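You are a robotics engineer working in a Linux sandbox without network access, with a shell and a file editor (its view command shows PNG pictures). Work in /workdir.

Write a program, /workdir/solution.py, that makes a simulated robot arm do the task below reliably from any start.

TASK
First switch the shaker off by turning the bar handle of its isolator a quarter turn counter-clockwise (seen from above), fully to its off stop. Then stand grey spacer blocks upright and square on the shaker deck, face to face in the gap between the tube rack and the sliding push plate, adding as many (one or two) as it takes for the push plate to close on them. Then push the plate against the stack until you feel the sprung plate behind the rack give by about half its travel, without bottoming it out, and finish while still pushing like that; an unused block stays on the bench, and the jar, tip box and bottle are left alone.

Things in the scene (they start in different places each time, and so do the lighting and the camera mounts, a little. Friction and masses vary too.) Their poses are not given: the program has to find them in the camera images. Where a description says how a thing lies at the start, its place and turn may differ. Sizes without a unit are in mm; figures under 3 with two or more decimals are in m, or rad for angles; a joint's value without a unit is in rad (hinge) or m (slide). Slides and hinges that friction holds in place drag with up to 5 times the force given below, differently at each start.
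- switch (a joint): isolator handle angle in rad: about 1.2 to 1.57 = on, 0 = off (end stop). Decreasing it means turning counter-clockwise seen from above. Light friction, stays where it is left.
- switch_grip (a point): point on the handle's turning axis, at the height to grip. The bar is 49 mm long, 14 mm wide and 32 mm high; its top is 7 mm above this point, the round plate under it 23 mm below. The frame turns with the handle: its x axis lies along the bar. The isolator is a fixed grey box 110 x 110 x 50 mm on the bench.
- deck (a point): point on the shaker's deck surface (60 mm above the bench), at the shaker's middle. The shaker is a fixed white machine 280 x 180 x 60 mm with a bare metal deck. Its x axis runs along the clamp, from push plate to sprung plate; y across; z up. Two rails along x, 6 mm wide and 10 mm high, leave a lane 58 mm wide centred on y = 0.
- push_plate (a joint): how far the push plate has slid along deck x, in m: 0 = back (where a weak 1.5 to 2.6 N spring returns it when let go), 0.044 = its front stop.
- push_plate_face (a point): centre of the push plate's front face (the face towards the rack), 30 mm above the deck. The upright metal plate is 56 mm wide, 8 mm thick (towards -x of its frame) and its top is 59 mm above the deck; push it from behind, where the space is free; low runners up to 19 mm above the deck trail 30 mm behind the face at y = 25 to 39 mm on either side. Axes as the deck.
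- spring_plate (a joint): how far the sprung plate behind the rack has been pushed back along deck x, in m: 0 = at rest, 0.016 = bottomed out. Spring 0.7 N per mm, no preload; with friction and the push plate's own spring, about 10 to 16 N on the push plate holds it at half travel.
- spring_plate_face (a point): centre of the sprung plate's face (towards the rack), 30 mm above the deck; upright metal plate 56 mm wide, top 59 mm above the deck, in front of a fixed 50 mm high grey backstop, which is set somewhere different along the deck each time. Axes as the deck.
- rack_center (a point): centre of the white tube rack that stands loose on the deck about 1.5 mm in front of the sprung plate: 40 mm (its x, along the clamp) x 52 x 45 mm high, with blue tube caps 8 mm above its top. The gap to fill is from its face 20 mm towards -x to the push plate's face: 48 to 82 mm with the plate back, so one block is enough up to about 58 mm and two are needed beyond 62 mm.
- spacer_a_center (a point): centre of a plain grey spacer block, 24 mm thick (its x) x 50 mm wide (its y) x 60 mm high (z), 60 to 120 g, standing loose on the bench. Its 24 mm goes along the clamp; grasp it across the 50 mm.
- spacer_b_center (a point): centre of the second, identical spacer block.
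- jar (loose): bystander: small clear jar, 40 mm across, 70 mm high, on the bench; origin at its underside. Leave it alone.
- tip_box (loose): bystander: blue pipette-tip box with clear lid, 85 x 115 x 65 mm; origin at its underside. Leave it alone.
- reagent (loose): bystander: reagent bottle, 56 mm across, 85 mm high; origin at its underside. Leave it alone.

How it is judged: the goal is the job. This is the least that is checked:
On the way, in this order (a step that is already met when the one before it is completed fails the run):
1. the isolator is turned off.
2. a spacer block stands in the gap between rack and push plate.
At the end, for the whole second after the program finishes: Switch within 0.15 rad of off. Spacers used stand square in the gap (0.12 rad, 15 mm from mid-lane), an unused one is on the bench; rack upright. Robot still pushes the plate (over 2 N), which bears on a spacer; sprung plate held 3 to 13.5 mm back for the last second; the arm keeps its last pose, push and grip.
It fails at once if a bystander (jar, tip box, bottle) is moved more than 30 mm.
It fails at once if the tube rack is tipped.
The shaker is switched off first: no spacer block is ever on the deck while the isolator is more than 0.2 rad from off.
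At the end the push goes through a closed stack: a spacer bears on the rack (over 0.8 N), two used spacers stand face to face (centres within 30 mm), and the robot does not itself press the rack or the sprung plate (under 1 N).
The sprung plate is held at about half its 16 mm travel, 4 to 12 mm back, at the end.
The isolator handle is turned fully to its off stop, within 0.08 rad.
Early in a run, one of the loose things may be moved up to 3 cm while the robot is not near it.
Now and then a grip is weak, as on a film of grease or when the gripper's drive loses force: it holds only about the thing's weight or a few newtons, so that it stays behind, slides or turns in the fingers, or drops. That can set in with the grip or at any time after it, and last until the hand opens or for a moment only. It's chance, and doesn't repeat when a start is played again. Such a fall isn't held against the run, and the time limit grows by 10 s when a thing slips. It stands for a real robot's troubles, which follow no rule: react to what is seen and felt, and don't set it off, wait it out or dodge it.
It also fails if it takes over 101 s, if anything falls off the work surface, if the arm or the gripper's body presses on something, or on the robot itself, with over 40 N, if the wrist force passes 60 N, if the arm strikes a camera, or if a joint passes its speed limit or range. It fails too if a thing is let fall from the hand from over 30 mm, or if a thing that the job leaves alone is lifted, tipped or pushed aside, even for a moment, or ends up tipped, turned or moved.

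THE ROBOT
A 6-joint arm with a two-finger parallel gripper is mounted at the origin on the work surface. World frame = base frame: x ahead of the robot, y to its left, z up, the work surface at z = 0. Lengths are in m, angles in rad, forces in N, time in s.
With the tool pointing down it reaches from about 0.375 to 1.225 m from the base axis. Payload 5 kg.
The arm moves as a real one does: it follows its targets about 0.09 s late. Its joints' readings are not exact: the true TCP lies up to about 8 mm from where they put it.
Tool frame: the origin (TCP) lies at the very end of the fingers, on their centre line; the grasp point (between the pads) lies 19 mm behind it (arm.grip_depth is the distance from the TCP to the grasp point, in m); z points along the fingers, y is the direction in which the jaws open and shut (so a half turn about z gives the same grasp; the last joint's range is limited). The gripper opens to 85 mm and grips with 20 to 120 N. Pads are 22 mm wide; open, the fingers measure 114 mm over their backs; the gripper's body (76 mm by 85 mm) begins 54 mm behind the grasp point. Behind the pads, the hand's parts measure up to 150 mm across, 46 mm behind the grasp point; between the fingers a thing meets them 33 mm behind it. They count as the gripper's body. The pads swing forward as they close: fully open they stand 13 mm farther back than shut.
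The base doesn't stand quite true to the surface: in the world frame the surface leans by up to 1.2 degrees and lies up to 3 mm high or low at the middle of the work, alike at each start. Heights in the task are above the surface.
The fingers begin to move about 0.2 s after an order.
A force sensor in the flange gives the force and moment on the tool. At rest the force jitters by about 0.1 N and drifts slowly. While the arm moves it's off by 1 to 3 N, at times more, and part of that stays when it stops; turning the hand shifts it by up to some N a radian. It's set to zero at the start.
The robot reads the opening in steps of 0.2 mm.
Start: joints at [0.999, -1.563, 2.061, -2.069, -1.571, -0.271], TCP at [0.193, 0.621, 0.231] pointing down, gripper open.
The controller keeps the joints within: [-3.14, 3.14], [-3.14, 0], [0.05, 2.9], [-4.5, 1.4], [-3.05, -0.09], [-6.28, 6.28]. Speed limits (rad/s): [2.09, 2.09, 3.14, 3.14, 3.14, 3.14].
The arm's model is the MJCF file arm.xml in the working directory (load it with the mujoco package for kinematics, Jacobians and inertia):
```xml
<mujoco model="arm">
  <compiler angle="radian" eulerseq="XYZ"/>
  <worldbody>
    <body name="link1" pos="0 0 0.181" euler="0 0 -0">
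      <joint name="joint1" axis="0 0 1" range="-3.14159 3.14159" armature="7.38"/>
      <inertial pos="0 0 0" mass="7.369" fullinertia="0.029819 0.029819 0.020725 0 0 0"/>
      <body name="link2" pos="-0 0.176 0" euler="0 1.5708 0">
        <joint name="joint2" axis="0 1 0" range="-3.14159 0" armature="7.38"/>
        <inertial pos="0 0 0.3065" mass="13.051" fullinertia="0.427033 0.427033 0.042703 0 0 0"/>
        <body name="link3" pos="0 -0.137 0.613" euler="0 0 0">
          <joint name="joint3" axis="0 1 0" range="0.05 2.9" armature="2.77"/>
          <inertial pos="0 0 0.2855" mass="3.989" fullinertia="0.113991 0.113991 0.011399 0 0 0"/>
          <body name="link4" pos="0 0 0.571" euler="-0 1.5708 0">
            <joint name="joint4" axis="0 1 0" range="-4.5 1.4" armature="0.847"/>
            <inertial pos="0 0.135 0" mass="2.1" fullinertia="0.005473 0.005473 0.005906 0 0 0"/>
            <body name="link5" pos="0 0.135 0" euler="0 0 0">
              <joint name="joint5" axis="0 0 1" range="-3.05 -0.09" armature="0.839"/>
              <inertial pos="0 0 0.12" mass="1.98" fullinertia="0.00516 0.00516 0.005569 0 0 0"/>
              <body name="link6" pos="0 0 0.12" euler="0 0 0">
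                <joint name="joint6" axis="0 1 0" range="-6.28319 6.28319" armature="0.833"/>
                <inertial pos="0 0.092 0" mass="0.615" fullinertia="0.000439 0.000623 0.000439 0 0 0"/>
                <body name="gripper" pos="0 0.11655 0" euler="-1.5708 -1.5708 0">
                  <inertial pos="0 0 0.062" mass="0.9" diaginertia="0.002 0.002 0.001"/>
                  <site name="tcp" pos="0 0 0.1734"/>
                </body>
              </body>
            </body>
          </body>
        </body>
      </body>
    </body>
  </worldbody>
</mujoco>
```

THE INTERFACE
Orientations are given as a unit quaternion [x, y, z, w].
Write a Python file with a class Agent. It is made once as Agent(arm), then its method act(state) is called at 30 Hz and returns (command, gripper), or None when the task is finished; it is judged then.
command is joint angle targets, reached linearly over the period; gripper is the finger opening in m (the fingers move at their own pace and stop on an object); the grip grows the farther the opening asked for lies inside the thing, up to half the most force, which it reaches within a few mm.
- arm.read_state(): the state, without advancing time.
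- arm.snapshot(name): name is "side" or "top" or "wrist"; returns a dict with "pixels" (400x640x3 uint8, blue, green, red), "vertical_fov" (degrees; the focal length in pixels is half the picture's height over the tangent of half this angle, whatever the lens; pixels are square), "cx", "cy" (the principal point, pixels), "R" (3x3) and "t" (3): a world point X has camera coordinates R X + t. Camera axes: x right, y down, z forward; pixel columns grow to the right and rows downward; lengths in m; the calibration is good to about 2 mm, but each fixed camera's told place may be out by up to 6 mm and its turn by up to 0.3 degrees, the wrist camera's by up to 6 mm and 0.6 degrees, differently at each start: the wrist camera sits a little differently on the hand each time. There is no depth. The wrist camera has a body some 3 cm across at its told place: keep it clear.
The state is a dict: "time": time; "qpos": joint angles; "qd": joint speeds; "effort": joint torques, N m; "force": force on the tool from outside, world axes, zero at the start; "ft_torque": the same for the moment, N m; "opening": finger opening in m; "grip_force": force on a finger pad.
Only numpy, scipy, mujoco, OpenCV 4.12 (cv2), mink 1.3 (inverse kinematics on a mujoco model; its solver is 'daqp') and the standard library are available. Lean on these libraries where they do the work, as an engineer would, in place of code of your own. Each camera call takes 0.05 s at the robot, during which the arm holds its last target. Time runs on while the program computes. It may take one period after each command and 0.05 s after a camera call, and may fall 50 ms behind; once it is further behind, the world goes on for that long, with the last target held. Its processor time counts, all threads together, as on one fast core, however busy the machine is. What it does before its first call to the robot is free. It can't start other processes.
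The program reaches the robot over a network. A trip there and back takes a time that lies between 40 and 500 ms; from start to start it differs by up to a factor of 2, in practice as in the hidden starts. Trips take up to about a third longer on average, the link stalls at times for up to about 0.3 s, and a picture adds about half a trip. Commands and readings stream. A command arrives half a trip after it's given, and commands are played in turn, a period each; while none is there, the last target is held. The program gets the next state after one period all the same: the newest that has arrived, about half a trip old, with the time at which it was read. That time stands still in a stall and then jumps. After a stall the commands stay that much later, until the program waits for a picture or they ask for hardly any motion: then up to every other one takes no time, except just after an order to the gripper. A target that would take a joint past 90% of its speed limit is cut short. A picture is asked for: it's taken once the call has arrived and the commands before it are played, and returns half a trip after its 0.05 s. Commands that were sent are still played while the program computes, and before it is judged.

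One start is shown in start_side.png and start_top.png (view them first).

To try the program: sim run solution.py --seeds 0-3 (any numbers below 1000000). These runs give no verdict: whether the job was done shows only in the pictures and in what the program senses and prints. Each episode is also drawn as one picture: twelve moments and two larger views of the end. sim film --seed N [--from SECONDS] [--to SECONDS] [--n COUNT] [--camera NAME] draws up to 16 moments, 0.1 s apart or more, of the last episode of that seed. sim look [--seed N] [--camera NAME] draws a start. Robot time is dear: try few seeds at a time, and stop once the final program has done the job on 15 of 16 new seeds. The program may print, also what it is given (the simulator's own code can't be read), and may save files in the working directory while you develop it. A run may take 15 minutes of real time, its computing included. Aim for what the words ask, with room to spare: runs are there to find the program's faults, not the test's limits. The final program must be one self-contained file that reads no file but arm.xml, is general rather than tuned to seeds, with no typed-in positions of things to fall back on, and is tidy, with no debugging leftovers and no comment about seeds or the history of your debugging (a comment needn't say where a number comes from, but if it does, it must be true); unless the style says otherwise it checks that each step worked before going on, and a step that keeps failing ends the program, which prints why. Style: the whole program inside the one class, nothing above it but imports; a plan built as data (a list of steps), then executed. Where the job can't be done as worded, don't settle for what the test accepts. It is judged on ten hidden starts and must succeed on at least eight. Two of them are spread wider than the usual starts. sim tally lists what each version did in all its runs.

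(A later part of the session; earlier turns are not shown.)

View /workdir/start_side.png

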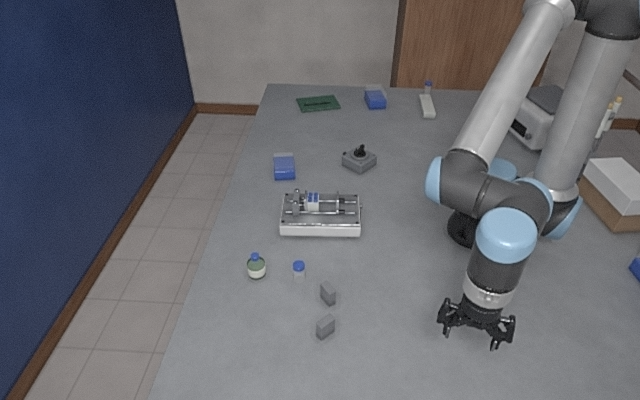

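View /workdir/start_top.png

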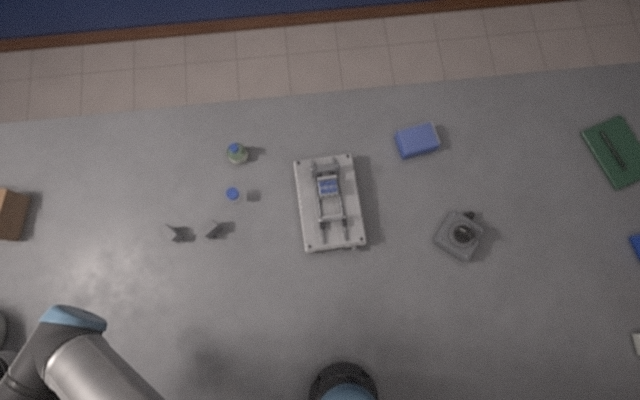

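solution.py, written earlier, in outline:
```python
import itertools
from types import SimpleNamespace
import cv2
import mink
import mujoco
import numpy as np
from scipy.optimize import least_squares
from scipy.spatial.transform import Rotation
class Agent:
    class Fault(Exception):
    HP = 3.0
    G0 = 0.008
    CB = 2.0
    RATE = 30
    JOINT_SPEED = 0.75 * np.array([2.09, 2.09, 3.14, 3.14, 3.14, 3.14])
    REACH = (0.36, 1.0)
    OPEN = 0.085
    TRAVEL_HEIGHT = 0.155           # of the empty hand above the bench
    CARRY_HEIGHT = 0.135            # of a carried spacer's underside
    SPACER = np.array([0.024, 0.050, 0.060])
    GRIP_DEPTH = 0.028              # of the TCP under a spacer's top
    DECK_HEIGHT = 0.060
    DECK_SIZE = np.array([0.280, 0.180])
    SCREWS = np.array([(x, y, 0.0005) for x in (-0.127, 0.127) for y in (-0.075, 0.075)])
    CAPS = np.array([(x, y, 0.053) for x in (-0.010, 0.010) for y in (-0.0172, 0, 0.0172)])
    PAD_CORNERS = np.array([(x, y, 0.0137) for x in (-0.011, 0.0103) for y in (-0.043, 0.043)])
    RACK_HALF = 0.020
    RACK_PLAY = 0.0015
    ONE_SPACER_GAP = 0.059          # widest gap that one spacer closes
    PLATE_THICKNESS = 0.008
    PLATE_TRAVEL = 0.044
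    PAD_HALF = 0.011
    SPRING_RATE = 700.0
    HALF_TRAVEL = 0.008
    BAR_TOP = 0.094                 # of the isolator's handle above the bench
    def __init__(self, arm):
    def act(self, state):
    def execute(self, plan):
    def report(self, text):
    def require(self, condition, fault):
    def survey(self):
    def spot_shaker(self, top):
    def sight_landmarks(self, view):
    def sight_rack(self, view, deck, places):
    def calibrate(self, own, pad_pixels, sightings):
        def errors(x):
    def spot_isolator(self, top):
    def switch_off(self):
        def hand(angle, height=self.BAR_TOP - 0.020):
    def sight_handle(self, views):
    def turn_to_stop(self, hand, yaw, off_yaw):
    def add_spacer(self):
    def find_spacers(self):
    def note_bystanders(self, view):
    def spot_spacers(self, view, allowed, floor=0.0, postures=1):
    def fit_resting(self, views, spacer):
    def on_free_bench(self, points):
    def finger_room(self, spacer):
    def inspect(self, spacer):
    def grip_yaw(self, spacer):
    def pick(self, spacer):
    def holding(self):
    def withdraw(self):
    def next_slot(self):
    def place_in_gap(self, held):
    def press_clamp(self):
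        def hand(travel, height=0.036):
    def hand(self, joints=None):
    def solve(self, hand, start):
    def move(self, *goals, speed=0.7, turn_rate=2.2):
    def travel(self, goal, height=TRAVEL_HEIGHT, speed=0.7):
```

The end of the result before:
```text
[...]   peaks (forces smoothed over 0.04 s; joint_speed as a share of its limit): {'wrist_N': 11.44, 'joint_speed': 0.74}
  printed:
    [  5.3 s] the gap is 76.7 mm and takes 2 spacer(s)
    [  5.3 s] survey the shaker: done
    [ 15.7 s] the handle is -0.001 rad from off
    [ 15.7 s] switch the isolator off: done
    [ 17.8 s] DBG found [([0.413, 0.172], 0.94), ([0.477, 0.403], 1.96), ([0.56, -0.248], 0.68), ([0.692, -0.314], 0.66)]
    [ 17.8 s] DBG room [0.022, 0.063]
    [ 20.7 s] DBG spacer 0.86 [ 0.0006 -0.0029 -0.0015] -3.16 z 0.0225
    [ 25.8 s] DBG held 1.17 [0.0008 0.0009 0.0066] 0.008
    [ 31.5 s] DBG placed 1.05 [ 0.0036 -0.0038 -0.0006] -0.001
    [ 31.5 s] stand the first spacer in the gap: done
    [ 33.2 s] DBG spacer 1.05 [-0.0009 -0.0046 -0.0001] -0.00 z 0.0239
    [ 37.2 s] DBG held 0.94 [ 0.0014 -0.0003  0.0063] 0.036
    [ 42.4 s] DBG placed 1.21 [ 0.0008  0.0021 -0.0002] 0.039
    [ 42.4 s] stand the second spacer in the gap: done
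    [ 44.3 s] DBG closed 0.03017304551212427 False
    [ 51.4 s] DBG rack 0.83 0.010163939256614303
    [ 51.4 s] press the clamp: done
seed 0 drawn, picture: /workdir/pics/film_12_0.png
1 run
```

View /workdir/dev/a.png

View /workdir/pics/film_12_0.png

```bash
cd /workdir; cat > dev/tr.py <<'E'
import sys;sys.path.insert(0,'.')
import pickle,numpy as np
from solution import Agent
D=pickle.load(open(f'data/r{sys.argv[1]}.pkl','rb'));A=Agent(None);Di=np.linalg.inv(D['A']['deck']);step=int(sys.argv[4]) if len(sys.argv)>4 else 3
for st,q,o in D['log'][::step]:
    if float(sys.argv[2])<=st['time']<=float(sys.argv[3]):
        H=Di@A.hand(st['qpos']);C=Di@A.hand(q);F=Di[:3,:3]@st['force'];M=st['ft_torque']
        print('%.2f p %6.1f %6.1f %6.1f yaw %.3f | cmd %6.1f %6.1f %.3f| F %5.1f %5.1f %5.1f Mz %5.2f | op %.1f/%.1f gf %.1f'%(st['time'],*H[:3,3]*1e3,A.yaw_of(H),C[0,3]*1e3,C[2,3]*1e3,A.yaw_of(C),*F,M[2],st['opening']*1e3,o*1e3,st['grip_force']))
E
python dev/tr.py 0 9.5 15 3; echo; python dev/tr.py 0 21.5 31 5; echo;  python dev/tr.py 0 45 53 4
```

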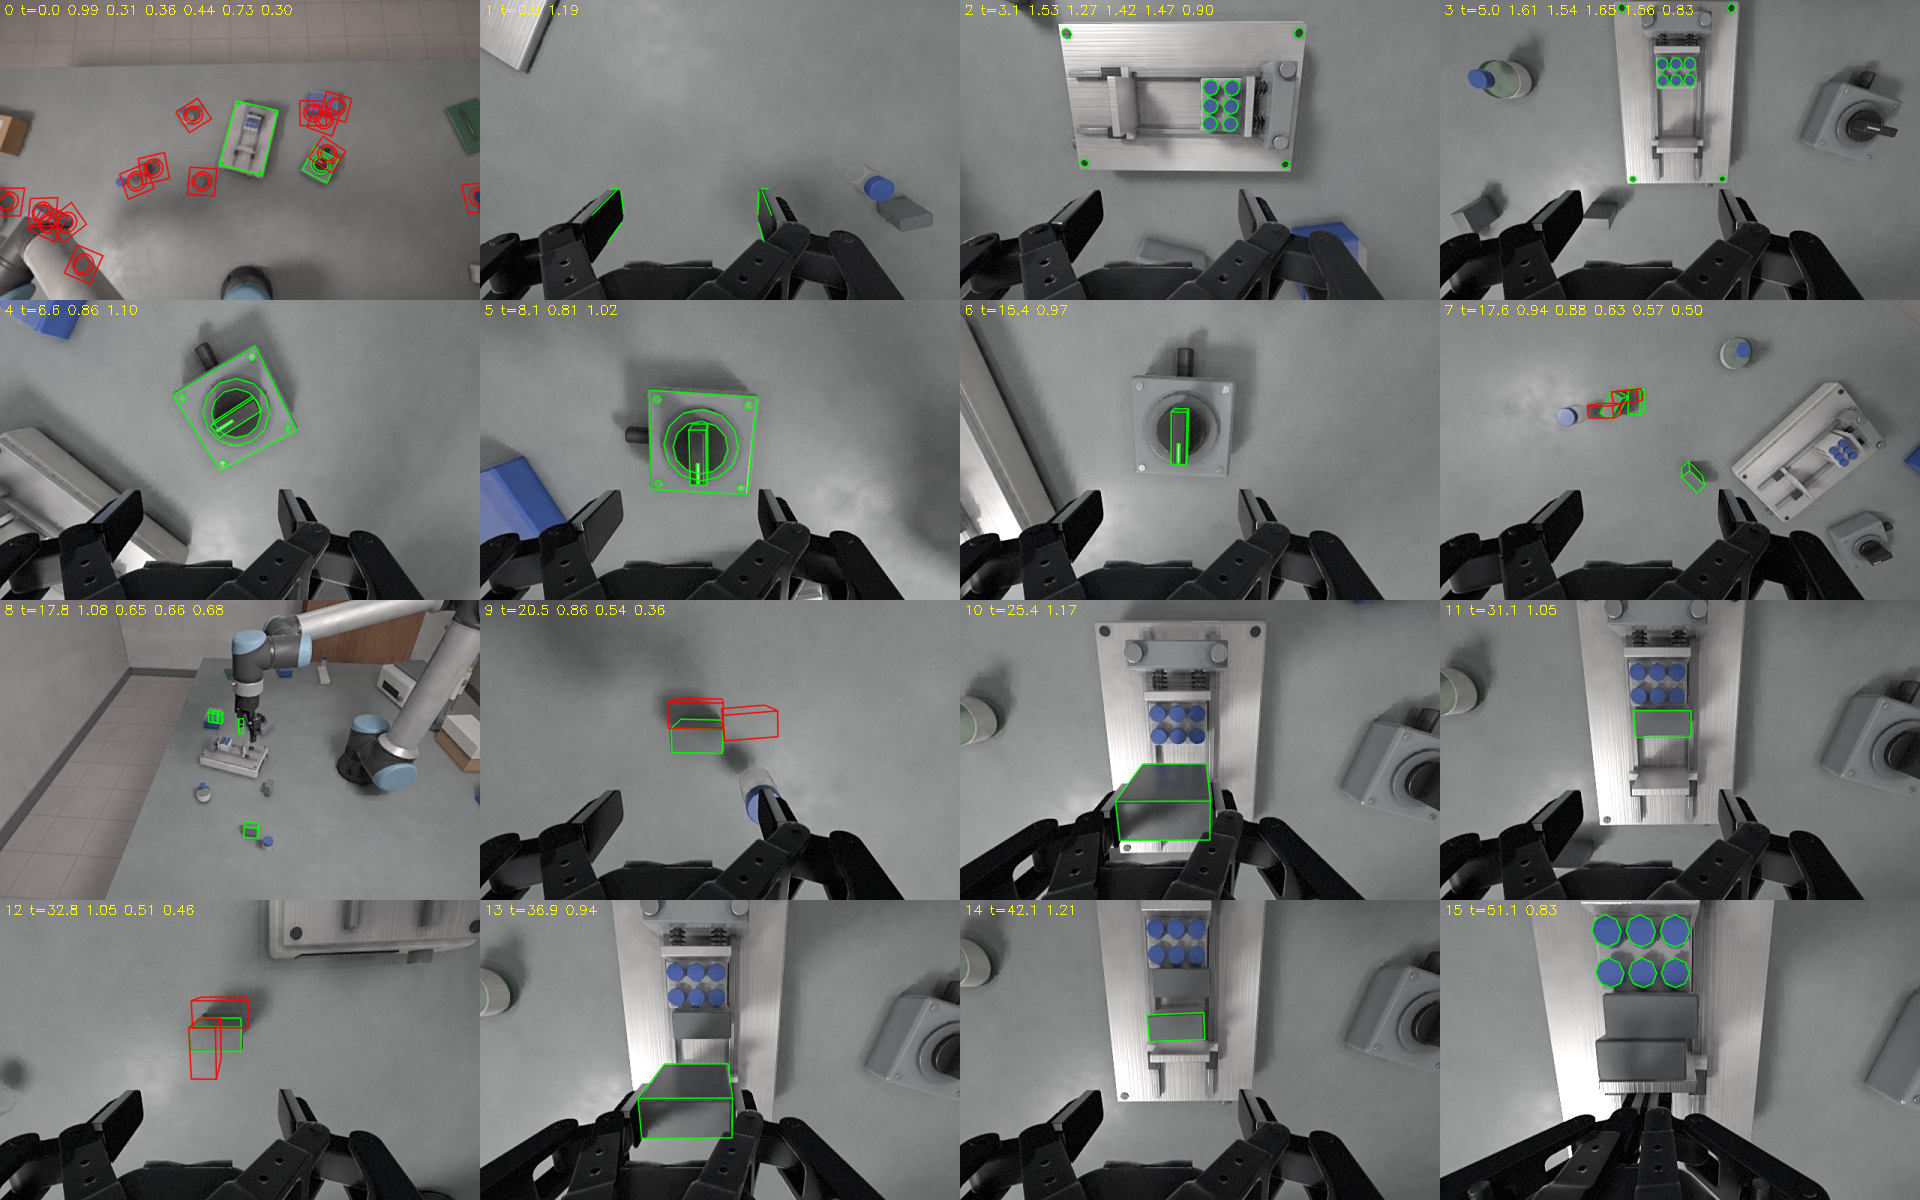

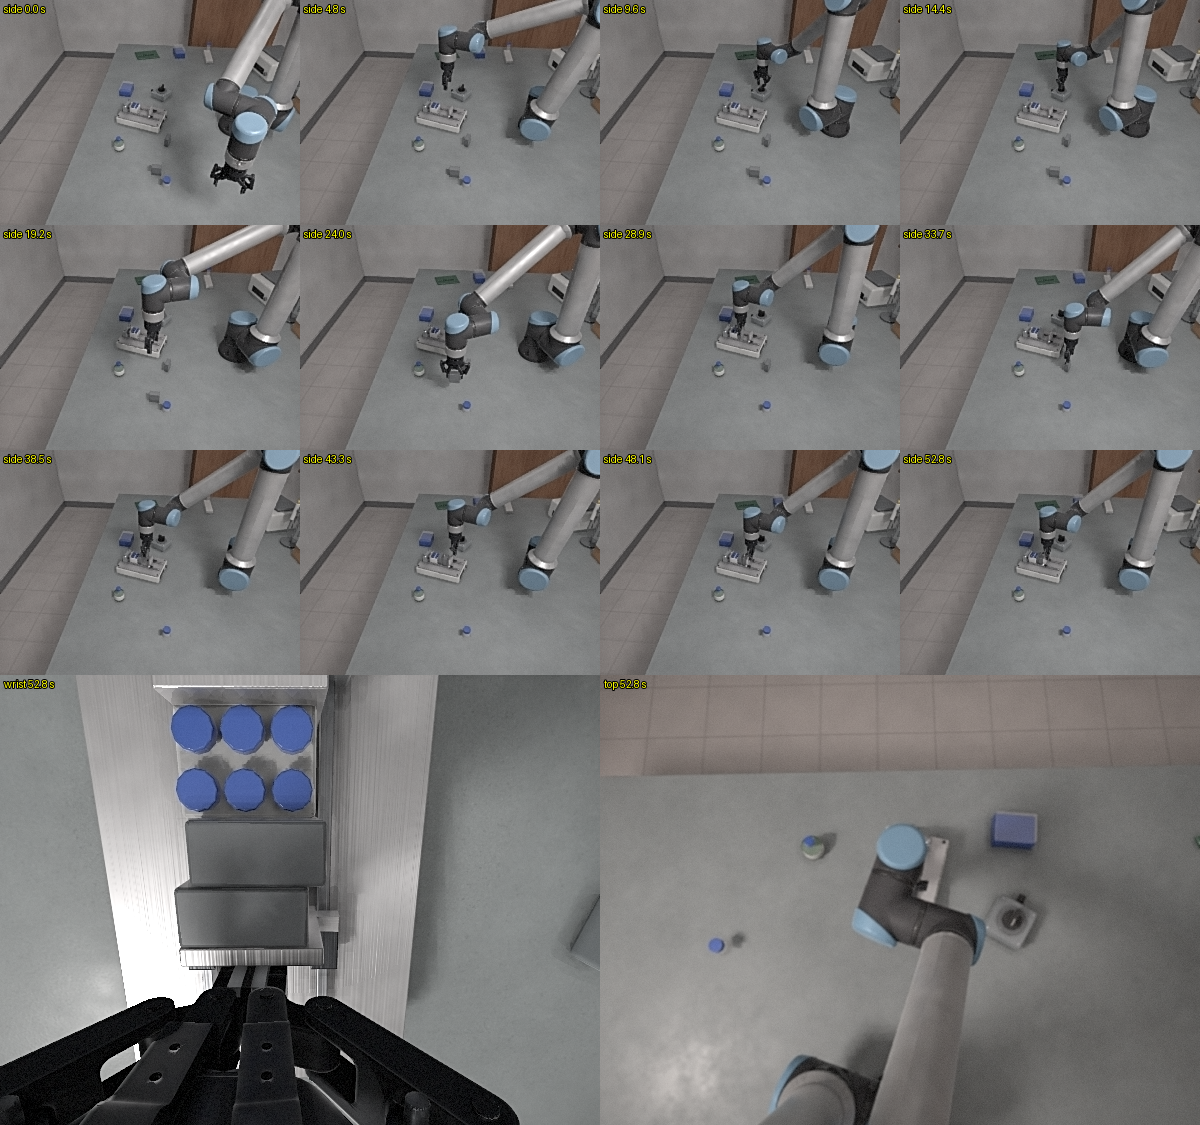

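```text
9.57 p  -38.8 -296.7   28.9 yaw -1.797 | cmd  -38.7   20.0 -1.797| F  -0.1 -13.4   0.4 Mz -0.12 | op 40.1/40.0 gf 0.0
9.67 p  -38.8 -296.7   25.8 yaw -1.797 | cmd  -38.7   16.3 -1.797| F  -0.4 -14.2   1.0 Mz -0.12 | op 40.1/40.0 gf 0.0
9.76 p  -38.7 -296.8   22.7 yaw -1.797 | cmd  -38.7   12.6 -1.797| F   0.1 -13.5   0.3 Mz -0.12 | op 40.1/40.0 gf 0.0
9.86 p  -38.7 -296.7   19.1 yaw -1.797 | cmd  -38.7   11.3 -1.797| F  -0.9 -13.4   0.4 Mz -0.13 | op 40.1/12.0 gf 0.0
9.97 p  -38.7 -296.8   15.1 yaw -1.797 | cmd  -38.7   11.3 -1.797| F  -1.5 -13.7  -0.2 Mz -0.13 | op 40.1/12.0 gf 0.0
10.07 p  -38.8 -296.7   12.0 yaw -1.797 | cmd  -38.7   11.3 -1.797| F  -0.6 -12.8  -0.5 Mz -0.13 | op 40.1/12.0 gf 0.0
10.17 p  -38.8 -296.7   11.3 yaw -1.797 | cmd  -38.7   11.3 -1.797| F  -0.7 -12.6   0.5 Mz -0.12 | op 40.1/12.0 gf 0.0
10.25 p  -38.8 -296.7   11.3 yaw -1.797 | cmd  -38.7   11.3 -1.797| F  -0.6 -12.8   0.5 Mz -0.12 | op 31.7/12.0 gf 0.0
10.37 p  -38.7 -296.7   11.3 yaw -1.797 | cmd  -38.7   11.3 -1.797| F  -1.3 -12.4   1.9 Mz -0.09 | op 14.2/12.0 gf 1.1
10.46 p  -38.8 -296.7   11.4 yaw -1.797 | cmd  -38.7   11.3 -1.797| F  -6.0 -10.4   9.4 Mz -0.15 | op 13.0/12.0 gf 47.7
10.57 p  -38.8 -296.7   11.4 yaw -1.797 | cmd  -38.7   11.3 -1.797| F  -5.9 -10.7   8.8 Mz -0.13 | op 13.0/12.0 gf 47.7
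10.66 p  -38.8 -296.7   11.4 yaw -1.797 | cmd  -38.7   11.3 -1.791| F  -5.5 -10.5   8.8 Mz -0.13 | op 13.0/12.0 gf 47.7
10.75 p  -38.8 -296.7   11.4 yaw -1.797 | cmd  -38.7   11.3 -1.774| F  -6.2 -10.4   8.8 Mz -0.16 | op 13.0/12.0 gf 47.7
10.86 p  -38.8 -296.7   11.4 yaw -1.794 | cmd  -38.7   11.3 -1.742| F  -5.7 -10.6   9.0 Mz -0.16 | op 13.0/12.0 gf 47.7
10.97 p  -38.8 -296.7   11.4 yaw -1.781 | cmd  -38.7   11.3 -1.692| F  -5.5 -10.4   8.4 Mz -0.16 | op 13.0/12.0 gf 47.6
11.05 p  -38.8 -296.7   11.4 yaw -1.761 | cmd  -38.7   11.3 -1.624| F  -4.6 -10.8   8.2 Mz -0.16 | op 13.0/12.0 gf 47.6
11.16 p  -38.8 -296.8   11.5 yaw -1.717 | cmd  -38.7   11.3 -1.538| F  -6.0 -11.2   7.3 Mz -0.17 | op 13.0/12.0 gf 47.6
11.27 p  -38.8 -296.7   11.4 yaw -1.652 | cmd  -38.7   11.3 -1.438| F  -4.9 -11.8   7.8 Mz -0.18 | op 13.0/12.0 gf 47.5
11.36 p  -38.8 -296.7   11.4 yaw -1.581 | cmd  -38.7   11.3 -1.325| F  -4.2 -11.9   7.3 Mz -0.17 | op 13.0/12.0 gf 47.5
11.47 p  -38.8 -296.7   11.4 yaw -1.480 | cmd  -38.7   11.3 -1.204| F  -2.8 -11.7   5.2 Mz -0.18 | op 13.0/12.0 gf 47.5
11.56 p  -38.8 -296.7   11.4 yaw -1.382 | cmd  -38.7   11.3 -1.078| F  -2.0 -11.4   6.7 Mz -0.18 | op 13.0/12.0 gf 47.4
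11.66 p  -38.7 -296.7   11.4 yaw -1.265 | cmd  -38.7   11.3 -0.952| F   0.6 -11.5   6.6 Mz -0.17 | op 13.0/12.0 gf 47.4
11.75 p  -38.7 -296.7   11.4 yaw -1.152 | cmd  -38.7   11.3 -0.831| F   1.9 -11.7   5.6 Mz -0.19 | op 13.0/12.0 gf 47.4
11.86 p  -38.7 -296.7   11.4 yaw -1.016 | cmd  -38.7   11.3 -0.718| F   1.5 -10.5   5.7 Mz -0.19 | op 13.0/12.0 gf 47.4
11.96 p  -38.7 -296.7   11.4 yaw -0.893 | cmd  -38.7   11.3 -0.618| F   4.5  -8.6   4.5 Mz -0.18 | op 13.0/12.0 gf 47.3
12.06 p  -38.7 -296.7   11.4 yaw -0.776 | cmd  -38.7   11.3 -0.533| F   3.7  -6.8   4.5 Mz -0.17 | op 13.0/12.0 gf 47.3
12.17 p  -38.7 -296.7   11.5 yaw -0.661 | cmd  -38.7   11.3 -0.464| F   4.5  -7.4   3.9 Mz -0.16 | op 13.0/12.0 gf 47.4
12.25 p  -38.6 -296.7   11.5 yaw -0.583 | cmd  -38.7   11.3 -0.414| F   4.4  -5.5   5.5 Mz -0.15 | op 13.0/12.0 gf 47.4
12.36 p  -38.6 -296.7   11.5 yaw -0.499 | cmd  -38.7   11.3 -0.382| F   5.3  -5.1   5.1 Mz -0.14 | op 13.0/12.0 gf 47.4
12.44 p  -38.6 -296.7   11.5 yaw -0.449 | cmd  -38.7   11.3 -0.365| F   4.4  -5.0   5.8 Mz -0.15 | op 13.0/12.0 gf 47.4
12.55 p  -38.7 -296.7   11.4 yaw -0.402 | cmd  -38.7   11.3 -0.359| F   5.4  -4.5   6.3 Mz -0.14 | op 13.0/12.0 gf 47.5
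12.67 p  -38.7 -296.7   11.4 yaw -0.373 | cmd  -38.7   11.3 -0.359| F   5.1  -5.2   5.5 Mz -0.14 | op 13.0/12.0 gf 47.5
12.77 p  -38.7 -296.6   11.4 yaw -0.362 | cmd  -38.7   11.3 -0.359| F   5.5  -4.6   5.9 Mz -0.13 | op 13.0/12.0 gf 47.5
12.86 p  -38.7 -296.6   11.4 yaw -0.359 | cmd  -38.7   11.3 -0.359| F   5.6  -4.5   5.6 Mz -0.14 | op 13.0/12.0 gf 47.5
12.96 p  -38.7 -296.7   11.4 yaw -0.359 | cmd  -38.7   11.3 -0.344| F   5.9  -4.4   6.0 Mz -0.15 | op 13.0/12.0 gf 47.5
13.06 p  -38.7 -296.7   11.5 yaw -0.359 | cmd  -38.7   11.3 -0.329| F   5.8  -4.5   5.7 Mz -0.14 | op 13.0/12.0 gf 47.5
13.17 p  -38.6 -296.6   11.5 yaw -0.349 | cmd  -38.7   11.3 -0.314| F   5.3  -4.3   6.3 Mz -0.13 | op 13.0/12.0 gf 47.5
13.26 p  -38.7 -296.6   11.4 yaw -0.336 | cmd  -38.7   11.3 -0.299| F   5.5  -4.6   5.7 Mz -0.15 | op 13.0/12.0 gf 47.5
13.36 p  -38.7 -296.6   11.5 yaw -0.322 | cmd  -38.7   11.3 -0.284| F   5.3  -4.7   5.8 Mz -0.14 | op 13.0/12.0 gf 47.5
13.47 p  -38.7 -296.6   11.4 yaw -0.305 | cmd  -38.7   11.3 -0.269| F   4.4  -4.1   6.0 Mz -0.13 | op 13.0/12.0 gf 47.5
13.56 p  -38.7 -296.6   11.5 yaw -0.292 | cmd  -38.7   11.3 -0.254| F   4.9  -4.1   6.0 Mz -0.12 | op 13.0/12.0 gf 47.5
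13.64 p  -38.7 -296.6   11.4 yaw -0.279 | cmd  -38.7   11.3 -0.239| F   5.4  -4.5   5.5 Mz -0.31 | op 13.0/12.0 gf 47.5
13.76 p  -38.6 -296.6   11.5 yaw -0.262 | cmd  -38.7   11.3 -0.239| F   6.0  -3.5   6.1 Mz -1.03 | op 13.0/12.0 gf 48.9
13.84 p  -38.6 -296.6   11.5 yaw -0.250 | cmd  -38.7   11.3 -0.239| F   5.4  -3.4   6.8 Mz -1.32 | op 13.0/12.0 gf 52.8
13.97 p  -38.6 -296.7   11.5 yaw -0.240 | cmd  -38.7   11.3 -0.239| F   4.8  -2.9   7.5 Mz -1.49 | op 13.0/12.0 gf 56.6
14.07 p  -38.7 -296.7   11.5 yaw -0.240 | cmd  -38.7   11.3 -0.239| F   5.0  -2.5   7.3 Mz -1.50 | op 13.0/45.0 gf 57.0
14.16 p  -38.6 -296.7   11.5 yaw -0.240 | cmd  -38.7   11.3 -0.239| F   5.2  -2.6   7.3 Mz -1.51 | op 13.0/45.0 gf 57.0
14.25 p  -38.7 -296.7   11.5 yaw -0.240 | cmd  -38.7   11.3 -0.239| F   5.0  -2.6   7.5 Mz -1.52 | op 13.0/45.0 gf 57.0
14.37 p  -38.6 -296.7   11.5 yaw -0.240 | cmd  -38.7   11.3 -0.239| F   6.4  -3.8   0.9 Mz -1.17 | op 13.5/45.0 gf 37.5
14.46 p  -38.7 -296.7   11.4 yaw -0.239 | cmd  -38.7   11.3 -0.239| F   6.7  -7.4   0.3 Mz -0.11 | op 26.3/45.0 gf 0.0
14.57 p  -38.7 -296.7   11.3 yaw -0.239 | cmd  -38.7   11.5 -0.239| F   6.7  -7.4   0.7 Mz -0.08 | op 42.4/85.0 gf 0.0
14.66 p  -38.7 -296.7   11.3 yaw -0.239 | cmd  -38.7   19.5 -0.239| F   6.3  -7.4   0.3 Mz -0.09 | op 45.0/85.0 gf 0.0
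14.74 p  -38.7 -296.7   11.4 yaw -0.239 | cmd  -38.7   37.8 -0.239| F   6.7  -7.4  -0.1 Mz -0.10 | op 45.0/85.0 gf 0.0
14.86 p  -39.0 -296.6   14.9 yaw -0.239 | cmd  -39.6   54.2 -0.239| F   6.3  -8.0  -2.8 Mz -0.09 | op 45.0/85.0 gf 0.0
14.96 p  -39.0 -296.6   28.4 yaw -0.239 | cmd  -47.2   66.8 -0.239| F   6.1  -7.6  -0.4 Mz -0.09 | op 53.4/85.0 gf 0.0

21.51 p -214.4  386.0    0.4 yaw -1.369 | cmd -214.3   -1.1 -1.369| F   2.1 -12.0  -0.3 Mz -0.13 | op 64.1/64.0 gf 0.0
21.68 p -214.3  386.1    0.4 yaw -1.369 | cmd -214.3   -8.9 -1.369| F   2.4 -12.1  -0.1 Mz -0.13 | op 64.1/64.0 gf 0.0
21.86 p -214.3  386.2   -5.3 yaw -1.369 | cmd -214.3  -16.7 -1.369| F   3.1 -13.1   0.9 Mz -0.12 | op 64.1/64.0 gf 0.0
22.02 p -214.3  386.1  -12.8 yaw -1.369 | cmd -214.3  -24.5 -1.369| F   2.4 -12.4   0.1 Mz -0.13 | op 64.1/64.0 gf 0.0
22.15 p -214.3  386.1  -19.0 yaw -1.369 | cmd -214.3  -32.4 -1.369| F   2.3 -12.5  -0.4 Mz -0.13 | op 64.1/64.0 gf 0.0
22.36 p -214.4  386.0  -27.3 yaw -1.369 | cmd -214.3  -35.5 -1.369| F   2.1 -12.1   0.1 Mz -0.11 | op 64.1/42.0 gf 0.0
22.52 p -214.2  386.2  -29.2 yaw -1.369 | cmd -214.3  -35.5 -1.369| F   2.2 -11.5   1.1 Mz -0.13 | op 64.1/42.0 gf 0.0
22.68 p -214.4  386.0  -35.1 yaw -1.369 | cmd -214.3  -35.5 -1.369| F   2.5 -13.1  -0.4 Mz -0.12 | op 64.1/42.0 gf 0.0
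22.86 p -214.3  386.1  -35.5 yaw -1.369 | cmd -214.3  -35.5 -1.369| F   2.9 -12.4  -0.3 Mz -0.14 | op 53.4/42.0 gf 0.0
23.02 p -214.1  386.3  -35.3 yaw -1.369 | cmd -214.3  -35.5 -1.369| F   2.9 -12.4   2.7 Mz -0.12 | op 49.4/42.0 gf 62.7
23.18 p -214.1  386.3  -35.3 yaw -1.369 | cmd -214.3  -22.6 -1.369| F   2.6 -12.7   2.7 Mz -0.12 | op 49.4/42.0 gf 62.7
23.35 p -214.2  386.2  -35.2 yaw -1.369 | cmd -214.3   28.5 -1.369| F   2.9 -12.5  -1.4 Mz -0.12 | op 49.4/42.0 gf 62.6
23.51 p -214.8  385.7  -24.5 yaw -1.369 | cmd -214.1   85.3 -1.368| F   1.5 -11.2  -4.5 Mz -0.12 | op 49.4/42.0 gf 62.6
23.68 p -214.4  386.0   25.2 yaw -1.369 | cmd -209.5  106.7 -1.339| F  -2.0 -13.7  -1.7 Mz -0.12 | op 49.4/42.0 gf 62.6
23.81 p -213.9  386.3   69.4 yaw -1.368 | cmd -194.9  107.0 -1.247| F   4.1 -11.3  -0.5 Mz -0.12 | op 49.4/42.0 gf 62.6
24.02 p -208.7  377.3  106.1 yaw -1.335 | cmd -169.2  107.0 -1.086| F   1.1 -10.2  -1.0 Mz -0.12 | op 49.4/42.0 gf 62.6
24.06 p -206.7  373.6  106.8 yaw -1.322 | cmd -134.8  107.0 -0.870| F   1.0 -11.0  -2.2 Mz -0.13 | op 49.4/42.0 gf 62.6
24.35 p -176.8  320.0  106.9 yaw -1.135 | cmd  -96.2  107.0 -0.628| F   5.3 -14.3  -0.3 Mz -0.10 | op 49.4/42.0 gf 62.5
24.52 p -158.9  288.4  106.9 yaw -1.020 | cmd  -58.8  107.0 -0.394| F   3.1 -12.7   0.7 Mz -0.10 | op 49.4/42.0 gf 62.4
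24.69 p -123.1  225.6  107.0 yaw -0.798 | cmd  -28.0  107.0 -0.200| F   3.3  -9.1  -1.8 Mz -0.12 | op 49.4/42.0 gf 62.3
24.85 p  -86.3  160.7  107.0 yaw -0.569 | cmd   -7.4  107.0 -0.070| F   7.4  -8.9  -2.8 Mz -0.10 | op 49.4/42.0 gf 62.2
25.02 p  -48.9   94.1  107.0 yaw -0.333 | cmd    2.2  107.0 -0.010| F   7.7  -9.0  -3.3 Mz -0.09 | op 49.4/42.0 gf 62.2
25.18 p  -22.2   46.6  107.0 yaw -0.166 | cmd    3.9  107.0 -0.000| F   7.2  -9.2  -2.1 Mz -0.09 | op 49.4/42.0 gf 62.2
25.35 p   -4.4   14.8  106.9 yaw -0.054 | cmd    3.9  107.0 -0.000| F   5.6  -7.8  -1.0 Mz -0.07 | op 49.4/42.0 gf 62.2
25.86 p    3.8    0.0  106.9 yaw -0.000 | cmd    3.9  103.1 -0.000| F   6.6  -5.2  -0.8 Mz -0.09 | op 49.4/42.0 gf 62.2
26.03 p    3.9    0.0  105.6 yaw 0.000 | cmd    3.9  102.0 -0.000| F   7.1  -5.7   0.3 Mz -0.09 | op 49.4/42.0 gf 62.2
26.19 p    3.7    0.0  102.0 yaw 0.000 | cmd    3.9  100.4 -0.000| F   6.5  -6.0  -1.6 Mz -0.09 | op 49.4/42.0 gf 62.2
26.34 p    3.8    0.0  101.9 yaw 0.000 | cmd    3.9   92.4 -0.000| F   6.9  -6.2  -1.4 Mz -0.07 | op 49.4/42.0 gf 62.2
26.52 p    3.9    0.0   96.4 yaw 0.000 | cmd    3.9   84.5 -0.000| F   6.6  -4.9  -1.2 Mz -0.08 | op 49.4/42.0 gf 62.2
26.69 p    3.8    0.0   88.4 yaw 0.000 | cmd    3.9   76.5 -0.000| F   6.5  -5.1  -1.0 Mz -0.08 | op 49.4/42.0 gf 62.2
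26.85 p    3.8    0.0   80.8 yaw 0.000 | cmd    3.9   68.5 -0.000| F   5.5  -6.3  -1.1 Mz -0.08 | op 49.4/42.0 gf 62.2
26.92 p    3.8    0.0   77.6 yaw 0.000 | cmd    3.9   60.5 -0.000| F   6.7  -5.4  -1.3 Mz -0.08 | op 49.4/42.0 gf 62.2
27.20 p    3.7   -0.0   68.4 yaw -0.000 | cmd    3.9   52.5 -0.000| F   6.9  -5.8  -1.1 Mz -0.08 | op 49.4/42.0 gf 62.2
27.37 p    3.9   -0.0   64.0 yaw 0.000 | cmd    3.9   44.6 -0.000| F   7.0  -5.9  -1.4 Mz -0.07 | op 49.4/42.0 gf 62.2
27.52 p    3.8    0.0   56.5 yaw 0.000 | cmd    3.9   36.6 -0.000| F   7.2  -5.1  -0.6 Mz -0.09 | op 49.4/42.0 gf 62.2
27.69 p    3.8    0.0   48.5 yaw 0.000 | cmd    3.9   35.0 -0.000| F   6.9  -5.8  -1.7 Mz -0.07 | op 49.4/42.0 gf 62.2
27.86 p    3.8    0.0   40.5 yaw -0.000 | cmd    3.9   35.0 -0.000| F   6.6  -5.8  -0.8 Mz -0.08 | op 49.4/42.0 gf 62.2
28.03 p    3.6   -0.0   35.0 yaw -0.000 | cmd    3.9   35.0 -0.000| F   6.7  -5.6  -0.5 Mz -0.08 | op 49.4/42.0 gf 62.2
28.20 p    3.8   -0.0   34.9 yaw -0.000 | cmd    3.9   34.4 -0.000| F   6.6  -5.8  -1.1 Mz -0.08 | op 49.4/42.0 gf 62.2
28.34 p    3.8    0.0   34.7 yaw -0.000 | cmd    3.9   33.7 -0.000| F   6.6  -5.5  -0.5 Mz -0.09 | op 49.4/42.0 gf 62.2
28.42 p    3.8    0.0   34.4 yaw -0.000 | cmd    3.9   33.1 -0.000| F   6.4  -5.6  -0.3 Mz -0.08 | op 49.4/42.0 gf 62.2
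28.69 p    3.8    0.0   33.6 yaw 0.000 | cmd    3.9   32.4 -0.000| F   7.1  -5.7  -0.9 Mz -0.08 | op 49.4/42.0 gf 62.2
28.87 p    3.8    0.0   33.4 yaw 0.000 | cmd    3.9   31.8 -0.000| F   7.0  -5.3  -0.8 Mz -0.07 | op 49.4/42.0 gf 62.2
29.03 p    3.8   -0.0   32.8 yaw -0.000 | cmd    3.9   31.2 -0.000| F   7.0  -5.7  -0.8 Mz -0.08 | op 49.4/42.0 gf 62.2
29.20 p    3.8    0.0   32.2 yaw 0.000 | cmd    3.9   30.5 -0.000| F   7.2  -6.2  -0.7 Mz -0.08 | op 49.4/42.0 gf 62.2
29.37 p    3.8    0.0   31.5 yaw 0.000 | cmd    3.9   30.0 -0.000| F   7.1  -5.9  -0.7 Mz -0.09 | op 49.4/64.0 gf 62.2
29.52 p    3.8    0.0   30.9 yaw -0.000 | cmd    3.9   30.0 -0.000| F   6.8  -5.5  -1.3 Mz -0.09 | op 49.4/64.0 gf 62.2
29.69 p    3.8   -0.0   30.3 yaw -0.000 | cmd    3.9   30.0 -0.000| F   7.1  -5.8  -1.5 Mz -0.09 | op 49.4/64.0 gf 62.2
29.87 p    3.8    0.0   29.9 yaw 0.000 | cmd    3.9   30.0 -0.000| F   6.9  -5.5  -1.1 Mz -0.06 | op 49.4/64.0 gf 62.2
30.03 p    3.9   -0.0   30.0 yaw 0.000 | cmd    3.9   31.2 0.000| F   6.9  -5.6   0.1 Mz -0.08 | op 63.8/64.0 gf 0.0
30.15 p    3.9   -0.0   30.0 yaw -0.000 | cmd    3.9   56.0 -0.000| F   6.9  -5.8   0.1 Mz -0.09 | op 64.1/64.0 gf 0.0
30.37 p    3.9    0.0   30.0 yaw 0.000 | cmd    3.9   80.8 -0.000| F   6.9  -5.6   0.3 Mz -0.08 | op 64.1/64.0 gf 0.0
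30.52 p    3.5    0.0   35.5 yaw -0.000 | cmd    0.9   84.9 0.000| F   7.1  -6.3  -1.9 Mz -0.08 | op 64.1/85.0 gf 0.0
30.68 p    3.8    0.0   62.2 yaw 0.000 | cmd  -20.9  106.8 -0.000| F   6.2  -6.3   1.0 Mz -0.06 | op 64.1/85.0 gf 0.0
30.86 p    4.3   -0.0   81.4 yaw 0.000 | cmd  -31.1  117.0 -0.000| F   7.0  -5.4   0.5 Mz -0.07 | op 64.1/85.0 gf 0.0

45.00 p  -82.8    0.0   36.0 yaw -0.000 | cmd  -81.7   36.0 0.000| F   6.9  -5.5   0.6 Mz -0.07 | op 0.0/0.0 gf 0.0
45.15 p  -82.6    0.0   36.0 yaw 0.000 | cmd  -80.7   36.0 0.000| F   6.3  -6.0   0.2 Mz -0.07 | op 0.0/0.0 gf 0.0
45.27 p  -81.7    0.0   36.0 yaw 0.000 | cmd  -79.6   36.0 0.000| F   6.5  -6.0   0.1 Mz -0.08 | op 0.0/0.0 gf 0.0
45.40 p  -80.7   -0.0   36.0 yaw 0.000 | cmd  -78.5   36.0 0.000| F   6.5  -5.9   0.3 Mz -0.08 | op 0.0/0.0 gf 0.0
45.55 p  -79.6   -0.0   36.0 yaw -0.000 | cmd  -77.5   36.0 0.000| F   6.3  -6.2  -0.2 Mz -0.09 | op 0.0/0.0 gf 0.0
45.68 p  -78.5   -0.0   36.0 yaw -0.000 | cmd  -76.4   36.0 0.000| F   6.0  -6.0  -0.2 Mz -0.08 | op 0.0/0.0 gf 0.0
45.82 p  -77.9    0.0   36.0 yaw 0.000 | cmd  -75.3   36.0 0.000| F   6.1  -5.6   0.1 Mz -0.06 | op 0.0/0.0 gf 0.0
45.95 p  -77.0    0.0   36.0 yaw 0.000 | cmd  -74.3   36.0 0.000| F   6.5  -5.6  -0.3 Mz -0.09 | op 0.0/0.0 gf 0.0
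46.08 p  -75.9   -0.0   36.0 yaw -0.000 | cmd  -73.2   36.0 0.000| F   6.4  -5.9  -0.1 Mz -0.08 | op 0.0/0.0 gf 0.0
46.23 p  -74.7   -0.0   36.0 yaw 0.000 | cmd  -72.1   36.0 0.000| F   6.5  -5.9   0.2 Mz -0.07 | op 0.0/0.0 gf 0.0
46.36 p  -73.8   -0.0   36.0 yaw 0.000 | cmd  -71.1   36.0 0.000| F   4.3  -5.9   1.2 Mz -0.08 | op 0.0/0.0 gf 0.9
46.49 p  -72.7    0.0   36.0 yaw 0.000 | cmd  -70.0   36.0 0.000| F   4.3  -5.5   0.8 Mz -0.08 | op 0.0/0.0 gf 0.9
46.61 p  -71.8    0.0   36.0 yaw 0.000 | cmd  -68.9   36.0 0.000| F   5.0  -6.2   1.1 Mz -0.10 | op 0.0/0.0 gf 1.0
46.74 p  -70.7    0.0   36.0 yaw 0.000 | cmd  -67.9   36.0 0.000| F   4.2  -6.5   1.4 Mz -0.10 | op 0.0/0.0 gf 1.0
46.88 p  -69.6    0.0   36.0 yaw 0.000 | cmd  -66.8   36.0 0.000| F   4.8  -5.4   1.4 Mz -0.10 | op 0.0/0.0 gf 1.0
47.02 p  -68.5    0.0   36.0 yaw -0.000 | cmd  -65.7   36.0 0.000| F   4.3  -5.9   1.2 Mz -0.09 | op 0.0/0.0 gf 1.0
47.14 p  -67.5   -0.0   35.9 yaw -0.000 | cmd  -64.7   36.0 0.000| F   4.4  -5.4   1.7 Mz -0.08 | op 0.0/0.0 gf 1.0
47.28 p  -66.4    0.0   35.9 yaw 0.000 | cmd  -63.6   36.0 0.000| F   4.3  -5.4   1.6 Mz -0.09 | op 0.0/0.0 gf 1.0
47.42 p  -65.3   -0.0   35.9 yaw 0.000 | cmd  -62.5   36.0 0.000| F   4.6  -5.4   1.7 Mz -0.09 | op 0.0/0.0 gf 1.0
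47.55 p  -64.3    0.0   35.9 yaw -0.000 | cmd  -61.5   36.0 0.000| F   4.4  -5.7   0.9 Mz -0.10 | op 0.0/0.0 gf 1.1
47.69 p  -63.2    0.0   35.9 yaw 0.000 | cmd  -60.4   36.0 0.000| F   4.5  -5.9   1.3 Mz -0.09 | op 0.0/0.0 gf 1.1
47.82 p  -62.2   -0.0   35.9 yaw -0.000 | cmd  -59.3   36.0 0.000| F   4.5  -6.1   1.1 Mz -0.09 | op 0.0/0.0 gf 1.1
47.96 p  -61.0    0.0   35.9 yaw 0.000 | cmd  -58.3   36.0 0.000| F   4.8  -5.3   1.4 Mz -0.09 | op 0.0/0.0 gf 1.1
48.07 p  -60.2    0.0   35.9 yaw 0.000 | cmd  -57.2   36.0 0.000| F   4.7  -5.8   1.0 Mz -0.11 | op 0.0/0.0 gf 1.2
48.22 p  -59.0   -0.0   35.9 yaw 0.000 | cmd  -56.1   36.0 0.000| F   4.4  -6.0   0.9 Mz -0.09 | op 0.0/0.0 gf 1.2
48.35 p  -57.9    0.0   35.9 yaw 0.000 | cmd  -55.1   36.0 0.000| F   4.0  -6.1   1.2 Mz -0.11 | op 0.0/0.0 gf 1.2
48.48 p  -56.9    0.0   35.9 yaw 0.000 | cmd  -54.0   36.0 0.000| F   4.5  -5.9   1.0 Mz -0.09 | op 0.0/0.0 gf 1.2
48.62 p  -55.8    0.0   35.9 yaw 0.000 | cmd  -52.9   36.0 0.000| F   4.4  -6.5   1.0 Mz -0.09 | op 0.0/0.0 gf 1.2
48.76 p  -54.7    0.0   35.9 yaw 0.000 | cmd  -51.9   36.0 0.000| F   4.5  -5.7   0.9 Mz -0.09 | op 0.0/0.0 gf 1.3
48.88 p  -53.7    0.0   35.9 yaw 0.000 | cmd  -50.8   36.0 0.000| F   4.2  -5.6   1.0 Mz -0.09 | op 0.0/0.0 gf 1.3
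49.02 p  -52.6    0.0   35.9 yaw 0.000 | cmd  -49.7   36.0 0.000| F   4.3  -5.6   1.3 Mz -0.09 | op 0.0/0.0 gf 1.3
49.16 p  -51.5    0.0   35.9 yaw 0.000 | cmd  -48.7   36.0 0.000| F   3.4  -5.6   1.2 Mz -0.10 | op 0.0/0.0 gf 1.3
49.29 p  -50.4    0.0   35.9 yaw 0.000 | cmd  -47.6   36.0 0.000| F   3.8  -5.6   1.4 Mz -0.09 | op 0.0/0.0 gf 1.3
49.42 p  -49.4    0.0   35.9 yaw 0.000 | cmd  -46.5   36.0 0.000| F   4.1  -5.7   1.4 Mz -0.10 | op 0.0/0.0 gf 1.3
49.54 p  -48.4    0.0   35.9 yaw 0.000 | cmd  -45.5   36.0 0.000| F   3.9  -5.8   0.8 Mz -0.10 | op 0.0/0.0 gf 1.3
49.69 p  -47.2    0.0   35.9 yaw 0.000 | cmd  -44.4   36.0 0.000| F   4.0  -6.0   0.9 Mz -0.09 | op 0.0/0.0 gf 1.4
49.83 p  -46.2    0.0   35.8 yaw -0.000 | cmd  -43.3   36.0 0.000| F   3.5  -5.9   1.7 Mz -0.10 | op 0.0/0.0 gf 1.6
49.94 p  -45.3    0.0   35.8 yaw 0.000 | cmd  -42.3   36.0 0.000| F   3.4  -6.1   1.3 Mz -0.09 | op 0.0/0.0 gf 1.7
50.08 p  -44.2    0.0   35.8 yaw 0.000 | cmd  -41.2   36.0 0.000| F   3.1  -5.8   2.1 Mz -0.10 | op 0.0/0.0 gf 2.1
50.23 p  -43.1    0.0   35.8 yaw 0.000 | cmd  -40.1   36.0 0.000| F   1.7  -6.1   2.7 Mz -0.11 | op 0.0/0.0 gf 2.5
50.34 p  -42.2    0.0   35.8 yaw 0.000 | cmd  -39.1   36.0 0.000| F   1.3  -5.8   3.6 Mz -0.11 | op 0.0/0.0 gf 2.8
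50.48 p  -41.1    0.0   35.8 yaw 0.000 | cmd  -38.0   36.0 0.000| F   0.1  -5.9   3.8 Mz -0.10 | op 0.0/0.0 gf 3.2
50.61 p  -40.1    0.0   35.8 yaw 0.000 | cmd  -36.9   36.0 0.000| F  -0.8  -5.8   4.7 Mz -0.13 | op 0.0/0.0 gf 3.6
50.73 p  -39.1    0.0   35.8 yaw 0.000 | cmd  -36.7   36.0 0.000| F  -1.3  -6.1   5.6 Mz -0.10 | op 0.0/0.0 gf 3.9
50.88 p  -38.0    0.0   35.8 yaw 0.000 | cmd  -36.7   36.0 0.000| F  -2.7  -6.1   5.8 Mz -0.12 | op 0.0/0.0 gf 4.4
51.01 p  -37.3    0.0   35.8 yaw 0.000 | cmd  -36.7   36.0 0.000| F  -2.4  -6.3   6.6 Mz -0.11 | op 0.0/0.0 gf 4.6
51.40 p  -37.2    0.0   35.8 yaw 0.000 | cmd  -36.7   36.0 0.000| F  -2.7  -6.9   6.5 Mz -0.13 | op 0.0/0.0 gf 4.6
```

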